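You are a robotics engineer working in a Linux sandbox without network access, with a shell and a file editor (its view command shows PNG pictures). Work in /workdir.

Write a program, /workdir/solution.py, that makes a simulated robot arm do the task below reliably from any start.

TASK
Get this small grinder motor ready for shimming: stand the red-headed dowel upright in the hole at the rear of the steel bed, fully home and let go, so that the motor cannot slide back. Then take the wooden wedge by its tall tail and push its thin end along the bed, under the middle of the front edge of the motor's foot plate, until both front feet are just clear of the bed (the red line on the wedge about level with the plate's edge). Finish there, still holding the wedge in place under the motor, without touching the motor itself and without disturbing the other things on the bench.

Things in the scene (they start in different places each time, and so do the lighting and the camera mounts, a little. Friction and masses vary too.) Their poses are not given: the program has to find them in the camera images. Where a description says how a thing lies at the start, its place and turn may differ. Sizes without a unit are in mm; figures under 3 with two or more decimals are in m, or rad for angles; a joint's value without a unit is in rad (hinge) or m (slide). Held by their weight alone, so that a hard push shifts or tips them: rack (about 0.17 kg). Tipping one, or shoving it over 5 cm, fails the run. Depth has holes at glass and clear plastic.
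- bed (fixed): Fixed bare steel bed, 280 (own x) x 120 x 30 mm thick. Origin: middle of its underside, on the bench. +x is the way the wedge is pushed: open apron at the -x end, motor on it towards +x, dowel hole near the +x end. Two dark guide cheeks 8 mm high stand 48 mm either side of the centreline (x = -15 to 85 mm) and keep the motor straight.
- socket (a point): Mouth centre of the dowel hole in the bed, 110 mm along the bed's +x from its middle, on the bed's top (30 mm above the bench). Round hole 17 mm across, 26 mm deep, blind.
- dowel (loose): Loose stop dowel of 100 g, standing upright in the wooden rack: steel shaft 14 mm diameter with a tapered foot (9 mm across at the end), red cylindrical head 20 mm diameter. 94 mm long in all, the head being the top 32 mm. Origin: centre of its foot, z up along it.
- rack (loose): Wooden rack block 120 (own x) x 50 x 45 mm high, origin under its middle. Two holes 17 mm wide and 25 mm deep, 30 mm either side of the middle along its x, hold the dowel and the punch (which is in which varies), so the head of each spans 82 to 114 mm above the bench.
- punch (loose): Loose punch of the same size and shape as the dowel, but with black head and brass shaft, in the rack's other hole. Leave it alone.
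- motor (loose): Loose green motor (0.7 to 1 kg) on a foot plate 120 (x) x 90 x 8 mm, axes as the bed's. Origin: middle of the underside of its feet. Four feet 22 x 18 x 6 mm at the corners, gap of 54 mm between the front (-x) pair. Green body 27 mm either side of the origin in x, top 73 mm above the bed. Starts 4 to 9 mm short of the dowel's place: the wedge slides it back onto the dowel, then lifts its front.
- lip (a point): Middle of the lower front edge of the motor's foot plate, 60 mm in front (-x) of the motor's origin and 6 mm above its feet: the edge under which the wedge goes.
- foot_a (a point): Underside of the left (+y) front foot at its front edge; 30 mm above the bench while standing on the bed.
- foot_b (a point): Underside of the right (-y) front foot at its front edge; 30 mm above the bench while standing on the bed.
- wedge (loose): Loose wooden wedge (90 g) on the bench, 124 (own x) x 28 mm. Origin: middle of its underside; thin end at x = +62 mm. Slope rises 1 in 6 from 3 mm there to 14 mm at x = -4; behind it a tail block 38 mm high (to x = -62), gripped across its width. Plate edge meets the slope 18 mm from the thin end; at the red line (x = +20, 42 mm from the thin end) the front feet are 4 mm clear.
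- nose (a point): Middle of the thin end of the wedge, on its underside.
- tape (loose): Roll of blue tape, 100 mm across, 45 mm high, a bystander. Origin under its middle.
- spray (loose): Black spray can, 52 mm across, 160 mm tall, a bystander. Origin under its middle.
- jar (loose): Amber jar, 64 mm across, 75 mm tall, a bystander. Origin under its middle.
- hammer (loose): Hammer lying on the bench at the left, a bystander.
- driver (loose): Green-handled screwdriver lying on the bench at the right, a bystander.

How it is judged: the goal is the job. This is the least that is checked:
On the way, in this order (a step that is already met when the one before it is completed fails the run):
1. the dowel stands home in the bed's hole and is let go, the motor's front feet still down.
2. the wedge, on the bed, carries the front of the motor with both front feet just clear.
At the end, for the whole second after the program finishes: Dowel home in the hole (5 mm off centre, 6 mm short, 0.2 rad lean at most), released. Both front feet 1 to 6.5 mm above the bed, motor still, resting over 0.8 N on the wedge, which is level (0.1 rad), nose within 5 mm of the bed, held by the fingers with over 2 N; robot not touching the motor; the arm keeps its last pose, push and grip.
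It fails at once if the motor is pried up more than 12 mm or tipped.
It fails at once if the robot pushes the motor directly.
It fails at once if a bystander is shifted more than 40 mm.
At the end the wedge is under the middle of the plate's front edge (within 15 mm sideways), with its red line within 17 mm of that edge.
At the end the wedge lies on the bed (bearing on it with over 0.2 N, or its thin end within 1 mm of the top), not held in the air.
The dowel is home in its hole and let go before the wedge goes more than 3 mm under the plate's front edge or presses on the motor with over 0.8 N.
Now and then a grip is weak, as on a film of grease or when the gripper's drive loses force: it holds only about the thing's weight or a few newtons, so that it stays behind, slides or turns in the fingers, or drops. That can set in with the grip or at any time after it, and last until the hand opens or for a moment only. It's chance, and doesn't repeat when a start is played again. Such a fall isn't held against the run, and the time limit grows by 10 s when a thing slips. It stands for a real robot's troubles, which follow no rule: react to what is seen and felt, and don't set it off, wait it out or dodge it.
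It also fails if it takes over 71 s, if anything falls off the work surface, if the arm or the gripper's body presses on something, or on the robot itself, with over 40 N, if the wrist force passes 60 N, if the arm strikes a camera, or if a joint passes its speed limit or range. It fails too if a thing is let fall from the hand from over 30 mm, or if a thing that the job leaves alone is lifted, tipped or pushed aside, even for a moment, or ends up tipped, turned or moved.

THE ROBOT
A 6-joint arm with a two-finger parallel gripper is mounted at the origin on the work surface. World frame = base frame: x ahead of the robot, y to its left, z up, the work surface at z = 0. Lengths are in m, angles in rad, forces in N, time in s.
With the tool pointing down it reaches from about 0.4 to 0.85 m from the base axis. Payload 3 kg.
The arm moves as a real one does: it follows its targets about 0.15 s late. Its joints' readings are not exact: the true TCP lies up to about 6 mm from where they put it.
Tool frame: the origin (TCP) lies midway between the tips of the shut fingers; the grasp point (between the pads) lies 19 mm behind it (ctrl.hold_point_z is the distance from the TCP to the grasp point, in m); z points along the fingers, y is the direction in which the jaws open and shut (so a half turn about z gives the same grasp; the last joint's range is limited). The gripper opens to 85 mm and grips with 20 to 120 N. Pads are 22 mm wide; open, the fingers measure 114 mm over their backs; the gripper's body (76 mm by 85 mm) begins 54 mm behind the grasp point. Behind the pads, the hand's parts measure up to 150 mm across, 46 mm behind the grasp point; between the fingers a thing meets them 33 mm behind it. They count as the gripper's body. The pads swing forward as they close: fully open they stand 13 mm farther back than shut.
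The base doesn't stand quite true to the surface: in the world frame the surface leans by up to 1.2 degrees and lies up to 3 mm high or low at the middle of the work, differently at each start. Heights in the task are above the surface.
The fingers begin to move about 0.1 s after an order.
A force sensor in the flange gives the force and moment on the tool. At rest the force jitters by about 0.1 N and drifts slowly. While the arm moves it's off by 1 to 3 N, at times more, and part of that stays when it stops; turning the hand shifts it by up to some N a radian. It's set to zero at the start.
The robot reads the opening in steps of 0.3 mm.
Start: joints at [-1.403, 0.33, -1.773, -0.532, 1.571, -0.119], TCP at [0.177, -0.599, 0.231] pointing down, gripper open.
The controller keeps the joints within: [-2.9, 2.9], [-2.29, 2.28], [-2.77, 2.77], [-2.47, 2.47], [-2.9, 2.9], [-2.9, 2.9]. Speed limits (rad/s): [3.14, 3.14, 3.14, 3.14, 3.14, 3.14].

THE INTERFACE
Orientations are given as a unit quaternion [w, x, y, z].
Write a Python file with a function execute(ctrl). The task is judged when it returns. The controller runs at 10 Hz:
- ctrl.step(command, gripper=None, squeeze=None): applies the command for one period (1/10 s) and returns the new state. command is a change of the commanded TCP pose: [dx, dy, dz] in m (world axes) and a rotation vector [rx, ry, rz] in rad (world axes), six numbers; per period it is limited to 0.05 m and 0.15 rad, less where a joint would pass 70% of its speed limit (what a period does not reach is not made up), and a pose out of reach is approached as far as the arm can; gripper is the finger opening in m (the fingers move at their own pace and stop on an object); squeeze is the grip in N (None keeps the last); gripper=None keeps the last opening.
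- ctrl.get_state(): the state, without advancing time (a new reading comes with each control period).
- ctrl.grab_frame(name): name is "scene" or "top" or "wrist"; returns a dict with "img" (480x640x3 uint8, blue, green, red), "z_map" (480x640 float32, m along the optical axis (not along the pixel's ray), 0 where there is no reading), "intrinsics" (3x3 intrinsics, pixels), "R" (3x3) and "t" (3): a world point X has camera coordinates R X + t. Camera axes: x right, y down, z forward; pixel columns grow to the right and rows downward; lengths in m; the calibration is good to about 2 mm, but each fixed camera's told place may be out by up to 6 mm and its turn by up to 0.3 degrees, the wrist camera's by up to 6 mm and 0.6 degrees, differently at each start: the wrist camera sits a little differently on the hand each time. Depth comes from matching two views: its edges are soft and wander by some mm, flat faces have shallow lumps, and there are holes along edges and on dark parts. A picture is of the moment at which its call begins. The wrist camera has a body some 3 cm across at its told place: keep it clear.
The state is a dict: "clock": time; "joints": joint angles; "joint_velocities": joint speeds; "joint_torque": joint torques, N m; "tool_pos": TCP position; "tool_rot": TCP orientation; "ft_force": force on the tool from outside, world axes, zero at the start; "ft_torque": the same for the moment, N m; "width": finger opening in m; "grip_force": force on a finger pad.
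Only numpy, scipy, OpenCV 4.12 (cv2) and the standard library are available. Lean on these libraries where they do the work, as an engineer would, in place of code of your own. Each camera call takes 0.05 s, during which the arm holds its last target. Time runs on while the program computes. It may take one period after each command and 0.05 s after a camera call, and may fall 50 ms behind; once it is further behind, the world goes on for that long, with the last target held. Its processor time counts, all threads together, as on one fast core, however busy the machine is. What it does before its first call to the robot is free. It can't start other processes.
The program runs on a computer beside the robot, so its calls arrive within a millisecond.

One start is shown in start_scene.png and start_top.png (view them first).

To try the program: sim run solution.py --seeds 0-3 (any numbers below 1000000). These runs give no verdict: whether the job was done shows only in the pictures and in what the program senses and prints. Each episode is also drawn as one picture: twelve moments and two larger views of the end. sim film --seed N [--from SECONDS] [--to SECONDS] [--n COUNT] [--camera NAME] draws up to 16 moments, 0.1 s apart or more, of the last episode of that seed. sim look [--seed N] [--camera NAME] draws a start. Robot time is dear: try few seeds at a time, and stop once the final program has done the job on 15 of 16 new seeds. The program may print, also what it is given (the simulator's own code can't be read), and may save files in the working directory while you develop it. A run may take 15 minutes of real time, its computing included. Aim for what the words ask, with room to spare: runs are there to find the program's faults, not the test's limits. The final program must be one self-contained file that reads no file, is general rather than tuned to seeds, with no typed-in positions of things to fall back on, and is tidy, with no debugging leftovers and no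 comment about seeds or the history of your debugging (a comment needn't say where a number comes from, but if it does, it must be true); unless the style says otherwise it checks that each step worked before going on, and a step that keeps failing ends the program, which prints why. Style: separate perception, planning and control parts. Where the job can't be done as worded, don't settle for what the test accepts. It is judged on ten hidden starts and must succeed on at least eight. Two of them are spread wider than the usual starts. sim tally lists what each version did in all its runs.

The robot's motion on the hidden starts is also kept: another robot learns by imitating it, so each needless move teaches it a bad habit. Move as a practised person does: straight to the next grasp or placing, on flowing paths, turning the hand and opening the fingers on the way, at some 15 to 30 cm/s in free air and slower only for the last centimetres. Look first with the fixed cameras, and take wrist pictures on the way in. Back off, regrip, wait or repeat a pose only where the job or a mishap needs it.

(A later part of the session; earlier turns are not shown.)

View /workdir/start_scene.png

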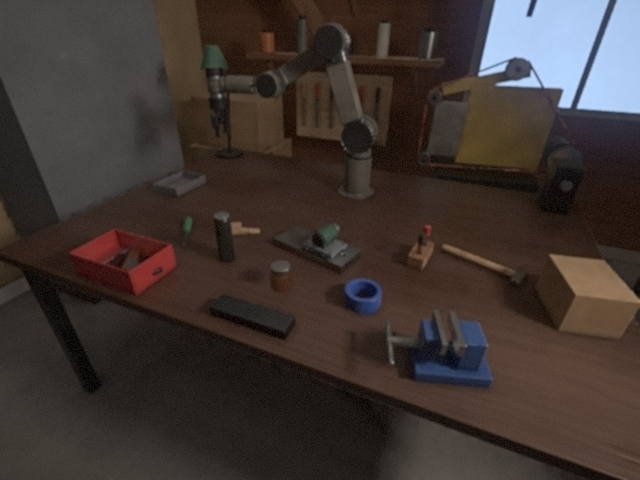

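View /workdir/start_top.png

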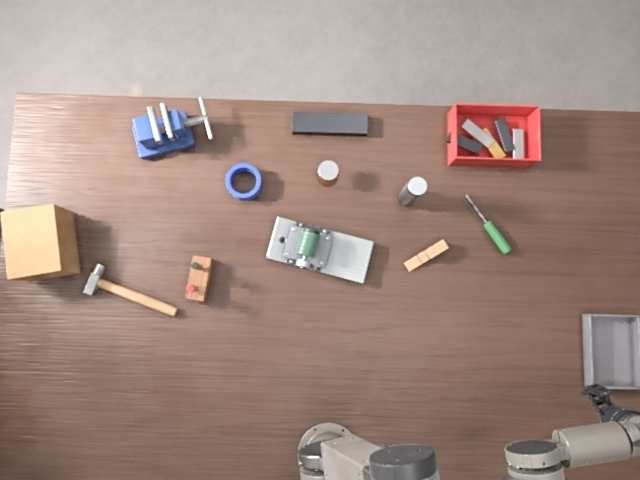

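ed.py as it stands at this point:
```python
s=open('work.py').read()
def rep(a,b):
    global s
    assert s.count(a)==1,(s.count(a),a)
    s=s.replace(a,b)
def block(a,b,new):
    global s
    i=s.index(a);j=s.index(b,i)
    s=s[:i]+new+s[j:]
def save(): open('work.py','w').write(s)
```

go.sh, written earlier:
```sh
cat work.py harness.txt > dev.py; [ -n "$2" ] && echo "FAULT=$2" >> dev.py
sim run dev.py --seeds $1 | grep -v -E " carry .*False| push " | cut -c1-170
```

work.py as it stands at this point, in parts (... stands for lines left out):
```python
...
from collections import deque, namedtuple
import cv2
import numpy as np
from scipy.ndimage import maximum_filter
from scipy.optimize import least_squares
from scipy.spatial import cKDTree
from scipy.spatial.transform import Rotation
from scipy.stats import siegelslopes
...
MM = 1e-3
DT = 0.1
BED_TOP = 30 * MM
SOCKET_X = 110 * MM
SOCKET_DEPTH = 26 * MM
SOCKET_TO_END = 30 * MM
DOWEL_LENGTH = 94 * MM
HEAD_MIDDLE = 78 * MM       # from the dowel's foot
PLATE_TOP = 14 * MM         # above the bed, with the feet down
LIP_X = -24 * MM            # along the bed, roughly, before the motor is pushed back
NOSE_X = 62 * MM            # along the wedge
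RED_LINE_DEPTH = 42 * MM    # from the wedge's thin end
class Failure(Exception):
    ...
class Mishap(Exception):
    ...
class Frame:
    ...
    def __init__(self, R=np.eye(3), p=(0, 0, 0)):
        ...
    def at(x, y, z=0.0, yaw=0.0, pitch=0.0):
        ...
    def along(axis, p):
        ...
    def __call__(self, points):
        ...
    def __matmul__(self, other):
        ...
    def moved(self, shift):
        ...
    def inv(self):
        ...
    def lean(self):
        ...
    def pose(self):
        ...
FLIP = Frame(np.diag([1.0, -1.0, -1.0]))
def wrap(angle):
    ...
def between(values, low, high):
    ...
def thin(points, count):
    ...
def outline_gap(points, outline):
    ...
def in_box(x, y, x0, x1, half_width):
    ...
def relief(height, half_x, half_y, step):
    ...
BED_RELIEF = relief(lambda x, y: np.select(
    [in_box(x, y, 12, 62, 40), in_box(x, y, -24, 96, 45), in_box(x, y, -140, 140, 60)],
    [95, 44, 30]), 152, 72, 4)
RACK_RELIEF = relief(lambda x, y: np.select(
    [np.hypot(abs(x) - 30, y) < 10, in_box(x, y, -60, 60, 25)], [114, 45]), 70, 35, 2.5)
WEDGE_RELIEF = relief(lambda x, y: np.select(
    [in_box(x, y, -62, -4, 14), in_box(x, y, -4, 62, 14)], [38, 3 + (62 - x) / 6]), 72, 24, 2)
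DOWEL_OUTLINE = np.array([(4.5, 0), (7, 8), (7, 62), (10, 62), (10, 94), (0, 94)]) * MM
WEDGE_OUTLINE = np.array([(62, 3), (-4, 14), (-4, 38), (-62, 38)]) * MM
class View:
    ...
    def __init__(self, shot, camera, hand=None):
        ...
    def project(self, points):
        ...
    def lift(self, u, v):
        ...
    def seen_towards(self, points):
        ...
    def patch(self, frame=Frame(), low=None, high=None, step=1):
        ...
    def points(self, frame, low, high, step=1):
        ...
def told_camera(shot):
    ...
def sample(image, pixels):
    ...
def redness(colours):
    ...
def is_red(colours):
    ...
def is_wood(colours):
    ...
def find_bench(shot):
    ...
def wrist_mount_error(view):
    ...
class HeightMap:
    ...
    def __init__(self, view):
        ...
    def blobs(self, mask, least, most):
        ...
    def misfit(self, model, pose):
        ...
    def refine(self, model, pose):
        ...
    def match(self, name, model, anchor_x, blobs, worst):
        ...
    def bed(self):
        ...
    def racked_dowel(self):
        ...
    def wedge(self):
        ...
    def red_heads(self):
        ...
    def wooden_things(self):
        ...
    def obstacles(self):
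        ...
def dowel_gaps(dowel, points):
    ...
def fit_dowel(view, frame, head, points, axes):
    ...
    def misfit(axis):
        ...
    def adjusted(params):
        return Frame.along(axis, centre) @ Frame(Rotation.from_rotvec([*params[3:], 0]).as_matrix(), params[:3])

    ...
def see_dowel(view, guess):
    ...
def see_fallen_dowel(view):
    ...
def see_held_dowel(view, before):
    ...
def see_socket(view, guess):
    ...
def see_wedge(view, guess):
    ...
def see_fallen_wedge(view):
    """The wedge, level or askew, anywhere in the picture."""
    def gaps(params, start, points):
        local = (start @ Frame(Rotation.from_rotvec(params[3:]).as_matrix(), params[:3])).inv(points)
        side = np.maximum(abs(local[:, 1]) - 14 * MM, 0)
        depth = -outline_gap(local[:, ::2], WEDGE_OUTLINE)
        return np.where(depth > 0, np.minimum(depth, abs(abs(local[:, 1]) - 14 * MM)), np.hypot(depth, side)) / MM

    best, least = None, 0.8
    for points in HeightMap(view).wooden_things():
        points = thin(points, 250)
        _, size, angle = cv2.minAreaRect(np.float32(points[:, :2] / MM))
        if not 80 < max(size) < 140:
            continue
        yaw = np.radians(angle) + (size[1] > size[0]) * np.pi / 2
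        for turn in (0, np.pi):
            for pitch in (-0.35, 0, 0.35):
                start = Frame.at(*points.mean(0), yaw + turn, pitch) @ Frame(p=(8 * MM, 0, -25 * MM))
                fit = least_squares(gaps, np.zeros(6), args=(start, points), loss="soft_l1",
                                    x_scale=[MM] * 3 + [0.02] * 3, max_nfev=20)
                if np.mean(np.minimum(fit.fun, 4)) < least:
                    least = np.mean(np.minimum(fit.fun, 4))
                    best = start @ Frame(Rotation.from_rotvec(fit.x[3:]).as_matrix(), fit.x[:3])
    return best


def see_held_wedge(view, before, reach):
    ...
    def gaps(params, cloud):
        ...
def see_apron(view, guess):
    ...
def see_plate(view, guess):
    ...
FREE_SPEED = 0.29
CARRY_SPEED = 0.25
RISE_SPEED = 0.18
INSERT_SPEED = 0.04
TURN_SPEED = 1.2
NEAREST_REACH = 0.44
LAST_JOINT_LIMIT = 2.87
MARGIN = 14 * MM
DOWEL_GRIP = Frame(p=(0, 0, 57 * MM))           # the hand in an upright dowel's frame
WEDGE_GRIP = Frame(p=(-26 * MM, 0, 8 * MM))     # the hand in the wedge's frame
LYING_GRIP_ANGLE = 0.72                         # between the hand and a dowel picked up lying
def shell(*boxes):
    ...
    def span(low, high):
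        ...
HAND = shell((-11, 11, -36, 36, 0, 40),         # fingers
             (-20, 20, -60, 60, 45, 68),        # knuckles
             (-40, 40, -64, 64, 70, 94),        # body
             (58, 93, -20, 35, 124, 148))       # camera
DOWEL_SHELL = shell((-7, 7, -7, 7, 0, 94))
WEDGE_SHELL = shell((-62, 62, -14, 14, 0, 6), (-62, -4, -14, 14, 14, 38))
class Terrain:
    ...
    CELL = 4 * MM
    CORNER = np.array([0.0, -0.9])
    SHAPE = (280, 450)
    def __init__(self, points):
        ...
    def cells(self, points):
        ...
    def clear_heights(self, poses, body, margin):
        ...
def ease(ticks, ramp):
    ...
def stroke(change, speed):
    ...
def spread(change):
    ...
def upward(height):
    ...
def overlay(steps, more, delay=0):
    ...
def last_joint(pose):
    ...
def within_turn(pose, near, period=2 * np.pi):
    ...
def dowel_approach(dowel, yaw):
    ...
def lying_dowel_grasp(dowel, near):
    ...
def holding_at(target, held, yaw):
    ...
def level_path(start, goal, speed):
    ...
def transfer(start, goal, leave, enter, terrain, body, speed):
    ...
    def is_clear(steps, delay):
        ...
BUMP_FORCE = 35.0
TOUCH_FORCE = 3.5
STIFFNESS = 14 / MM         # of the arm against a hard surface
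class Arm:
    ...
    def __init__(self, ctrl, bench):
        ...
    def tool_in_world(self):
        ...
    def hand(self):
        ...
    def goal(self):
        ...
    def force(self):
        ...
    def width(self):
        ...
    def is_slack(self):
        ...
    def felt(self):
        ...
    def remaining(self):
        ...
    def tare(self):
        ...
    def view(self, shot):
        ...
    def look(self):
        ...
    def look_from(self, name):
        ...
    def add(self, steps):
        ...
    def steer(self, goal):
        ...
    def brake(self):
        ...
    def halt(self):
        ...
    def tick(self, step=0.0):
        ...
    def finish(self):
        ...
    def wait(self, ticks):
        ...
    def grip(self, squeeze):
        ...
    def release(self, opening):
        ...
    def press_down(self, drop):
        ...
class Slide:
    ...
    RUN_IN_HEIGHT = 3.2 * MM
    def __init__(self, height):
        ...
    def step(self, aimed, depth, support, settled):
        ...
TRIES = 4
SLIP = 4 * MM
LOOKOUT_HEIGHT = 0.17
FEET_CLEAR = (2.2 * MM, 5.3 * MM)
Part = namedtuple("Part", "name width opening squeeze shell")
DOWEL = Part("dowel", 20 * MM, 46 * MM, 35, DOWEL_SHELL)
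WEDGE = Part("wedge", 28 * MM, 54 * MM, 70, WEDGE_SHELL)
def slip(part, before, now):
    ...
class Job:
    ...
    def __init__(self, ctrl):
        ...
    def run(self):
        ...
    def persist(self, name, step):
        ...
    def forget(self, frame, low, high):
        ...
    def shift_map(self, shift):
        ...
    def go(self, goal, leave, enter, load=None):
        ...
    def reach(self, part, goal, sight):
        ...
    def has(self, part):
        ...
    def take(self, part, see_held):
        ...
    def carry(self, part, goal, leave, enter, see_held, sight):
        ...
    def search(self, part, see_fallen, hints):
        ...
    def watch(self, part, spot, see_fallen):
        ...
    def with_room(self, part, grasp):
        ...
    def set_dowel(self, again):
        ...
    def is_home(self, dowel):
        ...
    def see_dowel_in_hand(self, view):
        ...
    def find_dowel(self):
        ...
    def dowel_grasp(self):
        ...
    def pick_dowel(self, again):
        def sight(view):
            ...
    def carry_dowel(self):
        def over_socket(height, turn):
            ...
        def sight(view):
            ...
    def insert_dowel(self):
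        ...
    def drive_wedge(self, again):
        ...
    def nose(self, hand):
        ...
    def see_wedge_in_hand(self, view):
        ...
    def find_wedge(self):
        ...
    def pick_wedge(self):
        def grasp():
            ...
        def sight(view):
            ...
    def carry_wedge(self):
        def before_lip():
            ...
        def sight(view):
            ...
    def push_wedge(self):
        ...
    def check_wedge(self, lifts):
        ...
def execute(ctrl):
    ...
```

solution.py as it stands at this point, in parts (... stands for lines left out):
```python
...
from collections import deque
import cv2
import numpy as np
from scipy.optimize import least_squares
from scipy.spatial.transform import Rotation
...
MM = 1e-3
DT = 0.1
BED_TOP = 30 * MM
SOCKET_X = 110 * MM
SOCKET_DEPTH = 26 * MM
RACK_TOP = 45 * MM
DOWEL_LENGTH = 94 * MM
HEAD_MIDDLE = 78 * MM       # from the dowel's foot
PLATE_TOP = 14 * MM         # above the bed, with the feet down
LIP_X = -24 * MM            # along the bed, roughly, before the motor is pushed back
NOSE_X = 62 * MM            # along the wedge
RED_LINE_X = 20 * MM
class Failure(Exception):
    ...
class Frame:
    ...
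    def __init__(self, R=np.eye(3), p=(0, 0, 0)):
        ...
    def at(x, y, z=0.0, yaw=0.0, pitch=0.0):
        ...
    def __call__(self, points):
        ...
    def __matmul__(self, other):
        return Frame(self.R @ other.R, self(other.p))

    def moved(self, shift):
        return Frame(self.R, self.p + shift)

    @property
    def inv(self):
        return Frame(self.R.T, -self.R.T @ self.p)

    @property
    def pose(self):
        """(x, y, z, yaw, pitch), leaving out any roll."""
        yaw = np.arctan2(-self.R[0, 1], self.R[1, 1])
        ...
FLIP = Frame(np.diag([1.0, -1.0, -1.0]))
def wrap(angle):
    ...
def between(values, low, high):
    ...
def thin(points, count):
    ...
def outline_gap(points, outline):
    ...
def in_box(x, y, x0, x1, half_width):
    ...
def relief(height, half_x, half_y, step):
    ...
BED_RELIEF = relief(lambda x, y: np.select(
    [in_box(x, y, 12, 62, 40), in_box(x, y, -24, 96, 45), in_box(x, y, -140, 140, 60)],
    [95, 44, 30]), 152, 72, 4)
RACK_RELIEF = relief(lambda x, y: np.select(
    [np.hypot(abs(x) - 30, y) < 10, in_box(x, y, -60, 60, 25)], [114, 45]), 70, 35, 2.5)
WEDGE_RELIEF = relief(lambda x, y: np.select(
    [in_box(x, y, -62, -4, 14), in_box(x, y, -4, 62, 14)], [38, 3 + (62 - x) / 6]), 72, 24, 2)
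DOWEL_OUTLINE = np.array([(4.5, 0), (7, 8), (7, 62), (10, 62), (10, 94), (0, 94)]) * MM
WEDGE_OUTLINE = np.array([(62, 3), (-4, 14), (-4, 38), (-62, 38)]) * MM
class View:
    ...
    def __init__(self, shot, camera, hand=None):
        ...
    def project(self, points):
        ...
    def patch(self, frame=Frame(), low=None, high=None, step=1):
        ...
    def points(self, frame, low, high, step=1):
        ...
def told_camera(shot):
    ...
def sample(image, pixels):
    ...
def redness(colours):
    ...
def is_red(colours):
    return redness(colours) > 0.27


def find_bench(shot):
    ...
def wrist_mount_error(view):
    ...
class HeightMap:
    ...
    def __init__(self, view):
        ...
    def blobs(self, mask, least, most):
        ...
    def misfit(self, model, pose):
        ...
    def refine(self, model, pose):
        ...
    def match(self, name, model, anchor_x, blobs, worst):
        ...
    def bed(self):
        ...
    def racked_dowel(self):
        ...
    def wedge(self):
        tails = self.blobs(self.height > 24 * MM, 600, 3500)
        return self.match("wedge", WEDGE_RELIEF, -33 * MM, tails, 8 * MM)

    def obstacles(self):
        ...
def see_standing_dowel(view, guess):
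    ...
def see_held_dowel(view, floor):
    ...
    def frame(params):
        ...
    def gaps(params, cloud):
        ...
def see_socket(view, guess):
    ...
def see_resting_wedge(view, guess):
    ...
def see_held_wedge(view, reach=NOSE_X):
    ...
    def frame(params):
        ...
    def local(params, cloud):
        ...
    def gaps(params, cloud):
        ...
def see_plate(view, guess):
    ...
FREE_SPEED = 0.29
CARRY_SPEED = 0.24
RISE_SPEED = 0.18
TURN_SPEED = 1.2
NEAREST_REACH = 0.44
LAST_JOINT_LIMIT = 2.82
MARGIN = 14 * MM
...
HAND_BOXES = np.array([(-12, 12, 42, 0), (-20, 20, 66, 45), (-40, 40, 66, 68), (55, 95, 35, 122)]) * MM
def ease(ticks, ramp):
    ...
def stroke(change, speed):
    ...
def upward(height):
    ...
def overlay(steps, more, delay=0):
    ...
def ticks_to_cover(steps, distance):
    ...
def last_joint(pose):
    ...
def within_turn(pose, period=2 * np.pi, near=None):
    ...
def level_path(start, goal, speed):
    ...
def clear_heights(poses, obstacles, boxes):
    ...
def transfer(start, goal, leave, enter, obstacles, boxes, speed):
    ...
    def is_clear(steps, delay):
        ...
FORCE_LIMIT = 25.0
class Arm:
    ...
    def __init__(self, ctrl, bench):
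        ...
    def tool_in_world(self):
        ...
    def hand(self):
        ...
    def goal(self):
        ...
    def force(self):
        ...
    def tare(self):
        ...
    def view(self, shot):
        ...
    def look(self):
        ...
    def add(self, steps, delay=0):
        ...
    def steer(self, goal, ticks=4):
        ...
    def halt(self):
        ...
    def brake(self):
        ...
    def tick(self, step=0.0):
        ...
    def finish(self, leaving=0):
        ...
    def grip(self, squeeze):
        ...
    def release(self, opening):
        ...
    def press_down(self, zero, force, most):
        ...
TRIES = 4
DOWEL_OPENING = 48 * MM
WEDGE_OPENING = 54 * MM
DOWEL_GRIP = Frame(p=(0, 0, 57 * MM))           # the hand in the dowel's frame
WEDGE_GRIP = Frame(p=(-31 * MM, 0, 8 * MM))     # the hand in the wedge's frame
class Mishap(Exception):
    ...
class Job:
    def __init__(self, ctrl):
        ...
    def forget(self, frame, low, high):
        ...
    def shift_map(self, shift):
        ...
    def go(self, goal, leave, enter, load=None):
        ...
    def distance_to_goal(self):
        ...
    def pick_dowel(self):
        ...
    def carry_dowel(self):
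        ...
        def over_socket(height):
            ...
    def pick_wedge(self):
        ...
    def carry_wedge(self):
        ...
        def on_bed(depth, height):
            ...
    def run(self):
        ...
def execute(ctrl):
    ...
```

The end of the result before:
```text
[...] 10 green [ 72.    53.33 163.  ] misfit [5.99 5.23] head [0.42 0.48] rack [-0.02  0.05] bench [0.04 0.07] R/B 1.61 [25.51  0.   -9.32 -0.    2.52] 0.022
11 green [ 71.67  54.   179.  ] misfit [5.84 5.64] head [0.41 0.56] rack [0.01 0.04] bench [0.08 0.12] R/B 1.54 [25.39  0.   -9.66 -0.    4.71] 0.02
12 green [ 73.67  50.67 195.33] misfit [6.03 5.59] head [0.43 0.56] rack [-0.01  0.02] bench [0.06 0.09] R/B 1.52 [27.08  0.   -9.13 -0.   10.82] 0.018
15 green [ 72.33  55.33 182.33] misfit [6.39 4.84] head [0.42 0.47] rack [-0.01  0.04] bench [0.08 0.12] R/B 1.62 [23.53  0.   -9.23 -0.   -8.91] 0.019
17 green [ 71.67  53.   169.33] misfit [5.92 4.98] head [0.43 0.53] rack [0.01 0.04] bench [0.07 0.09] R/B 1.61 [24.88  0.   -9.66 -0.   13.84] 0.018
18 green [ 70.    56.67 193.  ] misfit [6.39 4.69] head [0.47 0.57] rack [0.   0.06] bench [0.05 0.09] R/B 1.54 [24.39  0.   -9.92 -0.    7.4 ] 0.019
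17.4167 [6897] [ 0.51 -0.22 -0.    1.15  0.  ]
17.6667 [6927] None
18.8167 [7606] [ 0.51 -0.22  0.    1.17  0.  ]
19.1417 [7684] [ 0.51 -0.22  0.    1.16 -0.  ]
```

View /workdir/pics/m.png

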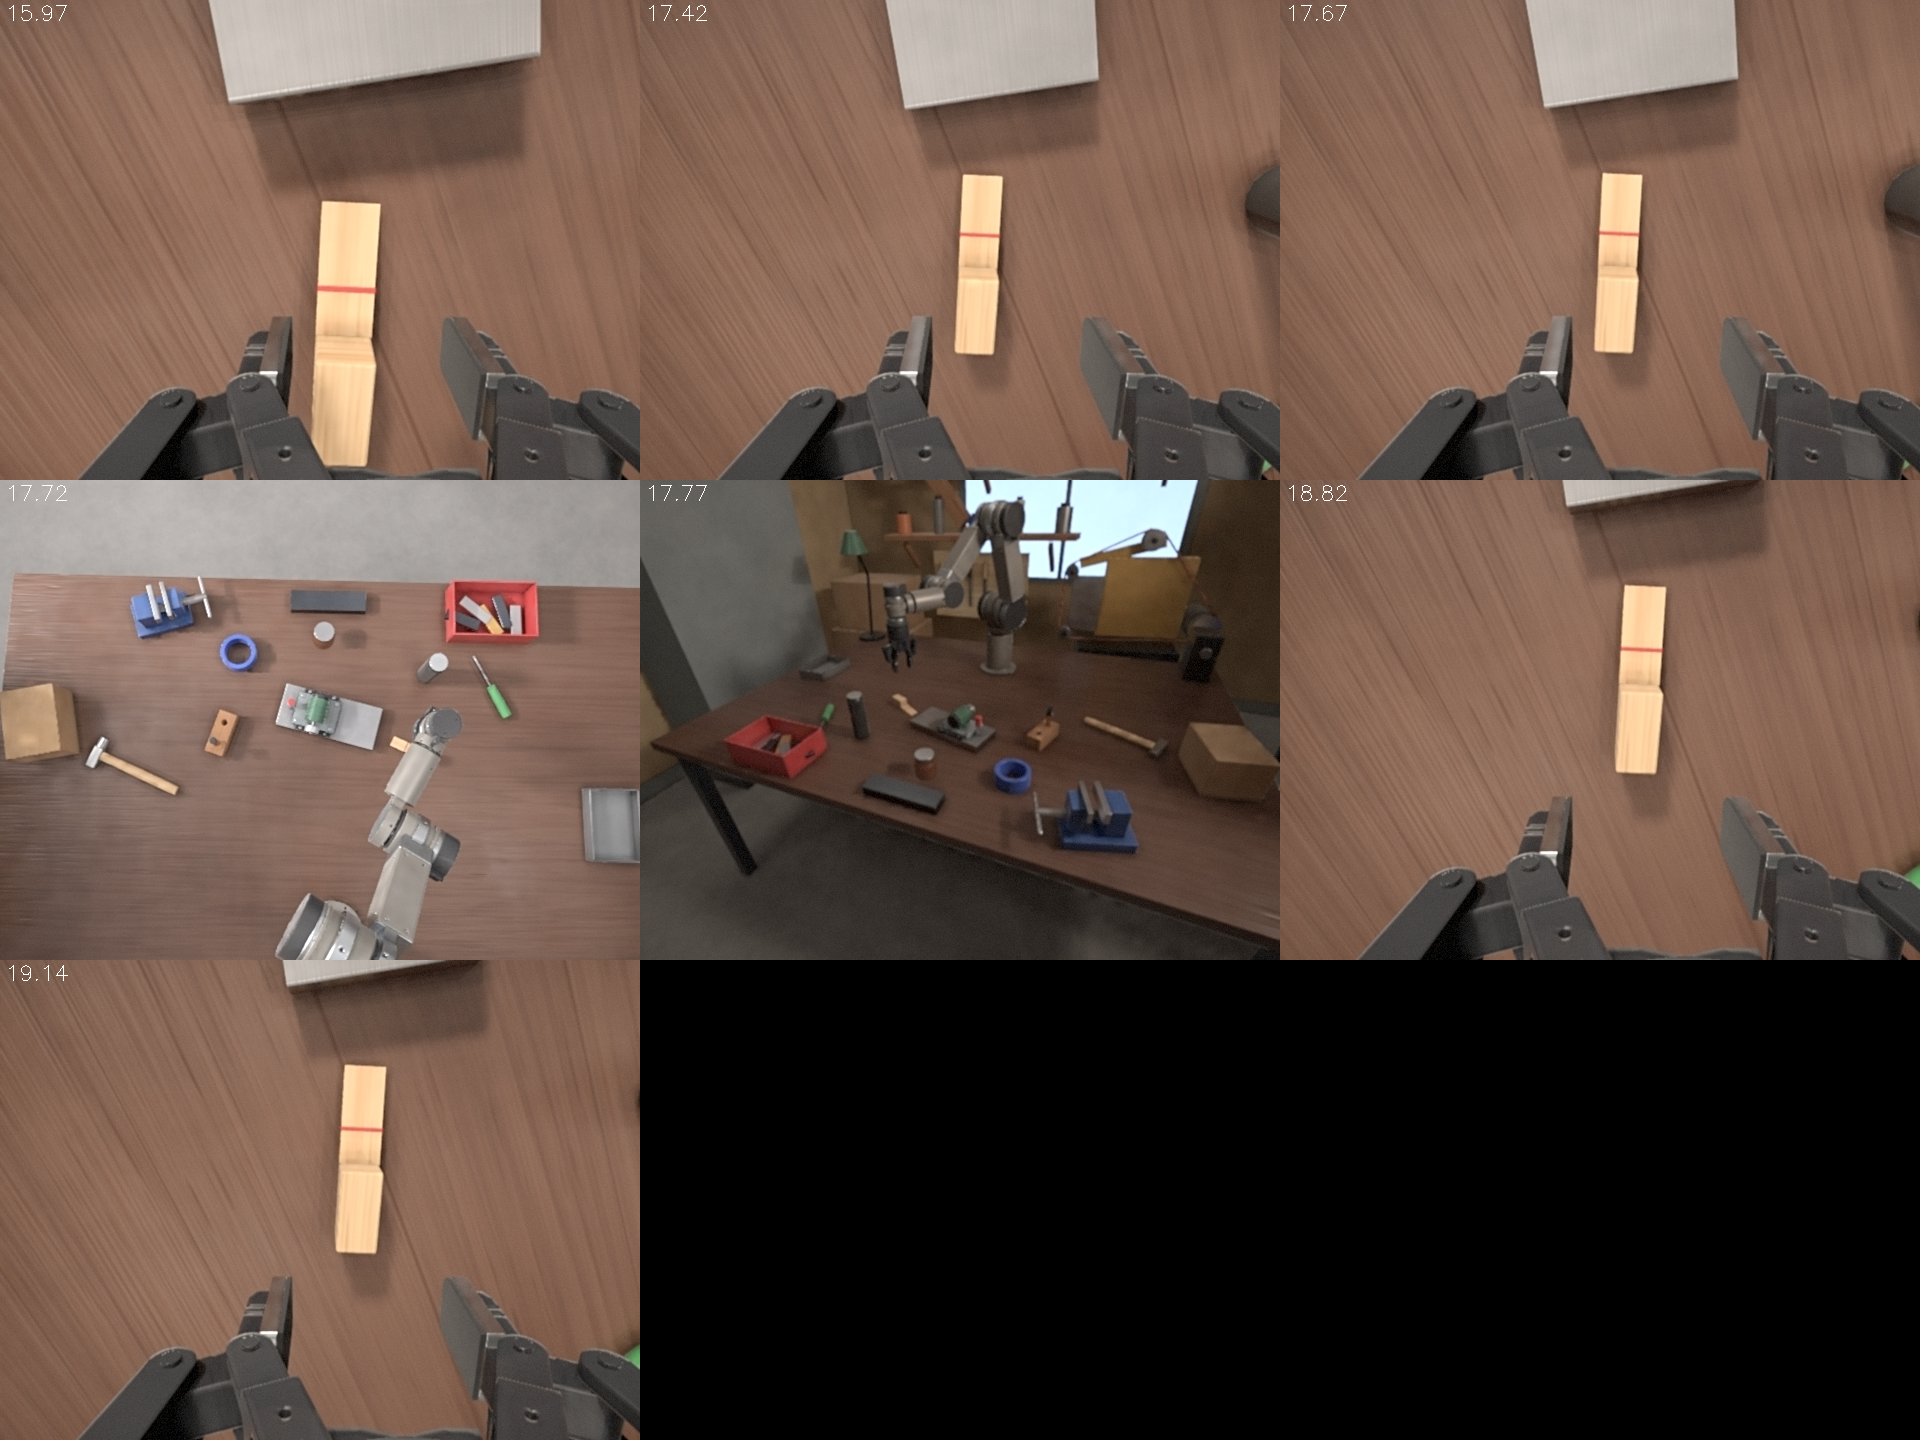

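```bash
cd /workdir; cat > e8.py <<'E'
from ed import *
rep('redness(colours) > 0.27','redness(colours) > 0.24')
rep('tails, 8 * MM)','tails, 9.5 * MM)')
rep('best, least = None, 0.8','best, least = None, 1.3')
rep('''max_nfev=20)
                if np.mean(np.minimum(fit.fun, 4)) < least:
                    least = np.mean(np.minimum(fit.fun, 4))
                    best = start @ Frame(Rotation.from_rotvec(fit.x[3:]).as_matrix(), fit.x[:3])
    return best''','''max_nfev=20)
                misfit = np.minimum(fit.fun, 4).mean()
                if misfit < least:
                    best, least = start.adjusted(fit.x[:3], fit.x[3:]), misfit
    return best if best and best.lean < 0.7 else None''')
rep("(start @ Frame(Rotation.from_rotvec(params[3:]).as_matrix(), params[:3])).inv(points)","start.adjusted(params[:3], params[3:]).inv(points)")
rep("Frame.along(axis, centre) @ Frame(Rotation.from_rotvec([*params[3:], 0]).as_matrix(), params[:3])","Frame.along(axis, centre).adjusted(params[:3], [*params[3:], 0])")
rep('''    @property
    def inv(self):''','''    def adjusted(self, shift, turn):
        """Shifted and turned (by a rotation vector) in its own axes."""
        return self @ Frame(Rotation.from_rotvec(turn).as_matrix(), shift)

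    @property
    def inv(self):''')
save()
E
python3 e8.py; bash go.sh 11 "(.02,2,5,.002)"; bash go.sh 12 "(.02,14,2,.008)"; bash go.sh 13 "(.028,38,4,.001)";  bash go.sh 14 "(.028,16,2,.008)"
```

```text
seed 11: ran (26.07 s, 0.07 s of it while the program computed)
  peaks (forces smoothed over 0.04 s; joint_speed as a share of its limit): {'wrist_N': 46.93, 'joint_speed': 0.31}
  printed:
    3.73 sight dowel [9.6 0.9 0.8 0.  0. ] 0.0302 0.098
    3.88 sight dowel [-0.4  0.1  0.   0.   0. ] 0.0116 0.0759
    4.92 take 0.0192 35.0283 [  0.1  -0.8 -59.1   0.   -6.7]
    4.92 lack [ -8.8  -7.4 -10.1  -7.4  -8.2]
    5.47 carry [  4.2  -1.2 -68.2  -0.1 -18.7] True 0.0
    Trouble setting the dowel: the hand met something in its way.
    7.17 take 0.0192 34.7871 [  4.   -0.1 -57.9  -0.1  18.2]
    7.17 lack [-5.9 -5.9 -7.6 -2.3 -6.7]
    8.97 steer [ 2.4  4.1  0.8 -0.   6.3] [-31.8  45.8  31.6]
    9.32 steer [-0.1 -0.7 -0.5  0.   3.3] [-9.4  3.7 22.2]
    11.28 inserted [ -0.8  -0.5 -26.4] [  4.2  -0.2 -57.9   0.   13.9]
    11.62 released (array([ -0.7,  -0.2, -26.5]), np.float64(0.03077907074118463))
    13.88 sight wedge [  1.5  -1.6  -0.5 -42.3  -0. ] 0.0475 0.1044
    14.22 sight wedge [-0.5 -0.5 -0.4  0.  -0. ] 0.0073 0.061
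    15.18 take 0.027 69.5644 [24.3  0.1 -9.4 -6.6  2. ]
    15.72 carry [ 24.3  -0.  -24.1  -0.1  -0.8] True 3.5298
    Trouble driving the wedge: the wedge slid in the fingers.
    18.12 take 0.027 68.7816 [26.2 -0.1 -9.   0.6  2.5]
    19.38 steer [ 0.2 -0.2 -1.7  1.7  2.1] [  4.5 -40.5  23.1]
    19.62 steer [ 0.4 -0.   0.4  8.7 -0.6] [  2.4 -11.2  23.4]
    Done: the dowel is home and the front feet are 4.1 mm clear.
    after 1s: dF [-0.4  0.  -0.1] dp [-0. -0. -0.] grip 71
    record 20
seed 11 drawn, picture: /workdir/pics/film_36_11.png
1 run
seed 12: ran (43.74 s, 0.59 s of it while the program computed)
  peaks (forces smoothed over 0.04 s; joint_speed as a share of its limit): {'wrist_N': 11.49, 'joint_speed': 0.57}
  printed:
    4.73 sight dowel [-2.9 -0.5  3.7  0.   0. ] 0.0311 0.0982
    4.98 sight dowel [ 0.3  0.1 -0.2  0.   0. ] 0.0061 0.0586
    5.93 take 0.0192 34.9332 [  0.4   0.9 -57.9   0.   -6.4]
    5.93 lack [-6.7 -7.9 -4.9 -6.7 -4.2]
    Trouble setting the dowel: the dowel slipped out of the fingers.
    9.28 search (array([  662.5,   288.8,    17.6,  -857.4, -1640.1]), np.float64(1.6198111087884401))
    9.58 search (array([  660.4,   287.5,    18.5,  -939.3, -1687.9]), np.float64(1.6296960072547577))
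    9.92 search (array([  660.3,   287.1,    17.8,  -893.5, -1641.9]), np.float64(1.6211007584222317))
    9.92 room -0.0039
    11.77 room -0.0038
    11.77 sight dowel [-0.2  0.3 -0.  -3.8 -9.5] 0.0434 0.1523
    12.32 room -0.0034
    12.32 sight dowel [-0.1  0.1 -0.4 36.2  9. ] 0.0079 0.0826
    13.37 take 0.0183 36.368 [  38.6    0.5  -61.5    3.3 -593. ]
    13.37 lack [-28.7 -29.7 -24.1 -23.5 -17.9]
    14.82 carry [  46.     0.6  -54.1    4.9 -723.8] True 36.2065
    14.82 steer [ -0.1  -1.   -1.6   0.5 130.8] [40.8 63.7 18.4]
    16.02 steer [-1.7  1.  -0.3 -0.4  6.1] [14.5 21.6 26.9]
    16.57 steer [ 1.5 -0.5  0.9  0.4 -1.2] [ 2.3  4.7 25.3]
    19.02 inserted [  0.    0.1 -29.2] [  47.1    0.6  -54.3    3.7 -728.7]
    19.37 released (array([  6. ,   5.8, -53. ]), np.float64(0.19296733623147935))
    Trouble setting the dowel: the dowel is not seen to be home.
    21.23 search (array([  701.1,   304.5,    10.6,  -724.7, -1487.4]), np.float64(1.5279844412761552))
    21.53 search (array([  701.2,   304.3,    10.5,  -756.2, -1509.9]), np.float64(1.5277195155066754))
    21.53 room -0.0039
    23.58 room -0.004
    23.58 sight dowel [ 1.8 -0.9 -0.   8.9  9.5] 0.045 0.1437
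    24.03 room -0.0037
    24.03 sight dowel [-1.6  0.8 -0.2 -5.8 -9.1] 0.0117 0.0816
    25.08 take 0.0183 35.875 [  45.5   -0.1  -53.8   -0.7 -718.6]
    25.08 lack [-25.5 -27.5 -20.7 -14.4 -13.4]
    27.93 steer [ 0.4 -0.2  0.5 -0.  -2.8] [25.  25.3 26.8]
    28.48 steer [-0.6  0.1 -0.2 -0.   1.4] [ 4.4  5.5 25.6]
    30.43 inserted [  0.1  -0.1 -25.8] [  45.4    0.3  -53.9    1.7 -714.2]
    30.78 released (array([  0.1,  -0.1, -25.9]), np.float64(0.007052080206417313))
    33.63 sight wedge [ 7.  -3.5  2.8 -0.   0. ] 0.0493 0.1113
    33.98 sight wedge [ 0.3 -0.1  0.1 10.6  0. ] 0.0103 0.0636
    34.93 take 0.027 70.0298 [24.7 -0.1 -9.5 10.4  6.8]
    37.08 steer [ 0.8 -0.1  0.9 17.6 -2.2] [  2.6 -18.2  23.3]
    37.23 steer [ 0.4 -0.2 -0.2  3.2 -1. ] [ 1.5 -7.2 19.4]
    Done: the dowel is home and the front feet are 3.9 mm clear.
    after 1s: dF [-0.9 -0.2 -0.5] dp [0. 0. 0.] grip 70
    record 21
seed 12 drawn, picture: /workdir/pics/film_37_12.png
1 run
seed 13: ran (31.9 s, 0.15 s of it while the program computed)
  peaks (forces smoothed over 0.04 s; joint_speed as a share of its limit): {'wrist_N': 27.56, 'joint_speed': 0.33}
  printed:
    4.40 sight dowel [-5.6  3.1  2.  -0.   0. ] 0.0319 0.0959
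    4.65 sight dowel [-0.2 -0.2  0.   0.  -0. ] 0.0108 0.0591
    5.60 take 0.0192 34.8533 [  0.3  -0.  -58.3  -0.   -9.7]
    5.60 lack [-7.8 -5.8 -5.8  1.2 -3.8]
    7.60 steer [ 2.1 -0.5 -0.3 -0.  38.7] [-10.7  40.6  28.7]
    7.85 steer [-0.3 -0.2  0.   0.  -0.2] [-2.3 13.  27. ]
    10.30 inserted [ -0.2   0.  -25.9] [  3.6  -0.3 -55.2  -0.2 -53.6]
    10.65 released (array([ -0.4,   0.4, -25.9]), np.float64(0.005603337029192656))
    13.60 sight wedge False 0.0407 0.132
    13.75 sight wedge False 0.0195 0.1294
    13.90 sight wedge False 0.0092 0.1221
    14.05 sight wedge False 0.0033 0.1119
    14.20 sight wedge False 0.0007 0.1001
    14.35 sight wedge False 0.0029 0.0866
    14.50 sight wedge False 0.0016 0.069
    14.65 sight wedge False 0.0009 0.0521
    Trouble driving the wedge: the wedge is not where it was expected.
    16.15 take 0.027 69.3224 [25.1  0.5 -9.4  1.7 11.8]
    16.85 carry [ 26.3   0.5  -7.9   1.7 -31.4] True 21.1006
    Trouble driving the wedge: the wedge slid in the fingers.
    20.35 take 0.0289 0.0734 [ 26.6   0.   -7.9  -0.  -11.9]
    23.55 steer [-0.1 -0.4  0.3 -0.  27.9] [ 19.4 -39.7  79.8]
    24.00 steer [-0.  -0.1  0.4 -0.   7.2] [ 4.7 -8.6 20.9]
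    Trouble driving the wedge: the wedge slid in the fingers.
    26.50 take 0.027 68.8492 [26.2  0.7 -8.9  0.9  0.7]
    Stopped: the red line is at the edge but the front feet are [0.4 0.1] mm up.
    after 1s: dF [-0.3 -0.1  0.1] dp [ 0.   0.1 -0. ] grip 70
    record 22
seed 13 drawn, picture: /workdir/pics/film_38_13.png
1 run
seed 14: ran (27.66 s, 1.06 s of it while the program computed)
  peaks (forces smoothed over 0.04 s; joint_speed as a share of its limit): {'wrist_N': 12.34, 'joint_speed': 0.46}
  printed:
    4.42 sight dowel [ 4.1  1.4 -0.6  0.  -0. ] 0.032 0.0918
    4.67 sight dowel [-0.  -0.3 -0.4  0.  -0. ] 0.0087 0.0586
    5.62 take 0.0192 34.8635 [  0.5  -0.1 -58.4  -0.   -6.9]
    5.62 lack [-6.4 -6.9 -5.5 -6.9 -5.1]
    7.72 steer [-3.1 -3.1 -0.4  0.   4.7] [-32.1  27.3  33.9]
    7.97 steer [ 0.3 -0.7  0.1  0.  -3.4] [-6.2 10.7 26.4]
    9.82 inserted [  0.1  -0.4 -26. ] [  0.9  -0.  -58.5  -0.  -13.5]
    10.18 released (array([  0. ,  -1.2, -26. ]), np.float64(0.014498167570312134))
    13.03 sight wedge [ 5.   1.5 -0.1 -0.   0. ] 0.0469 0.1015
    13.28 sight wedge [ -1.   -1.2  -0.1 -21.1  -0. ] 0.0114 0.0744
    14.32 take 0.027 69.5327 [ 25.6   0.1  -9.4 -14.6   4.4]
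    Trouble driving the wedge: the wedge slipped out of the fingers.
    18.38 search None
    18.73 search None
    20.67 search (array([ 915.9,  -18.7,   14.5, 1585.3, -429.7]), np.float64(0.42980630595412656))
    21.05 search (array([ 891.4, -338.8,   43.5,   31.7, -397.7]), np.float64(0.39774108973402267))
    21.39 search None
    21.75 search None
    22.58 search None
    22.91 search None
    25.06 search None
    25.31 search None
    Stopped: the wedge got away and is not to be found lying so that it can be picked up.
    after 1s: dF [-0.3 -0.  -0. ] dp [-0.2 -0.1 -0.8] grip 0
    record 23
seed 14 drawn, picture: /workdir/pics/film_39_14.png
1 run
```

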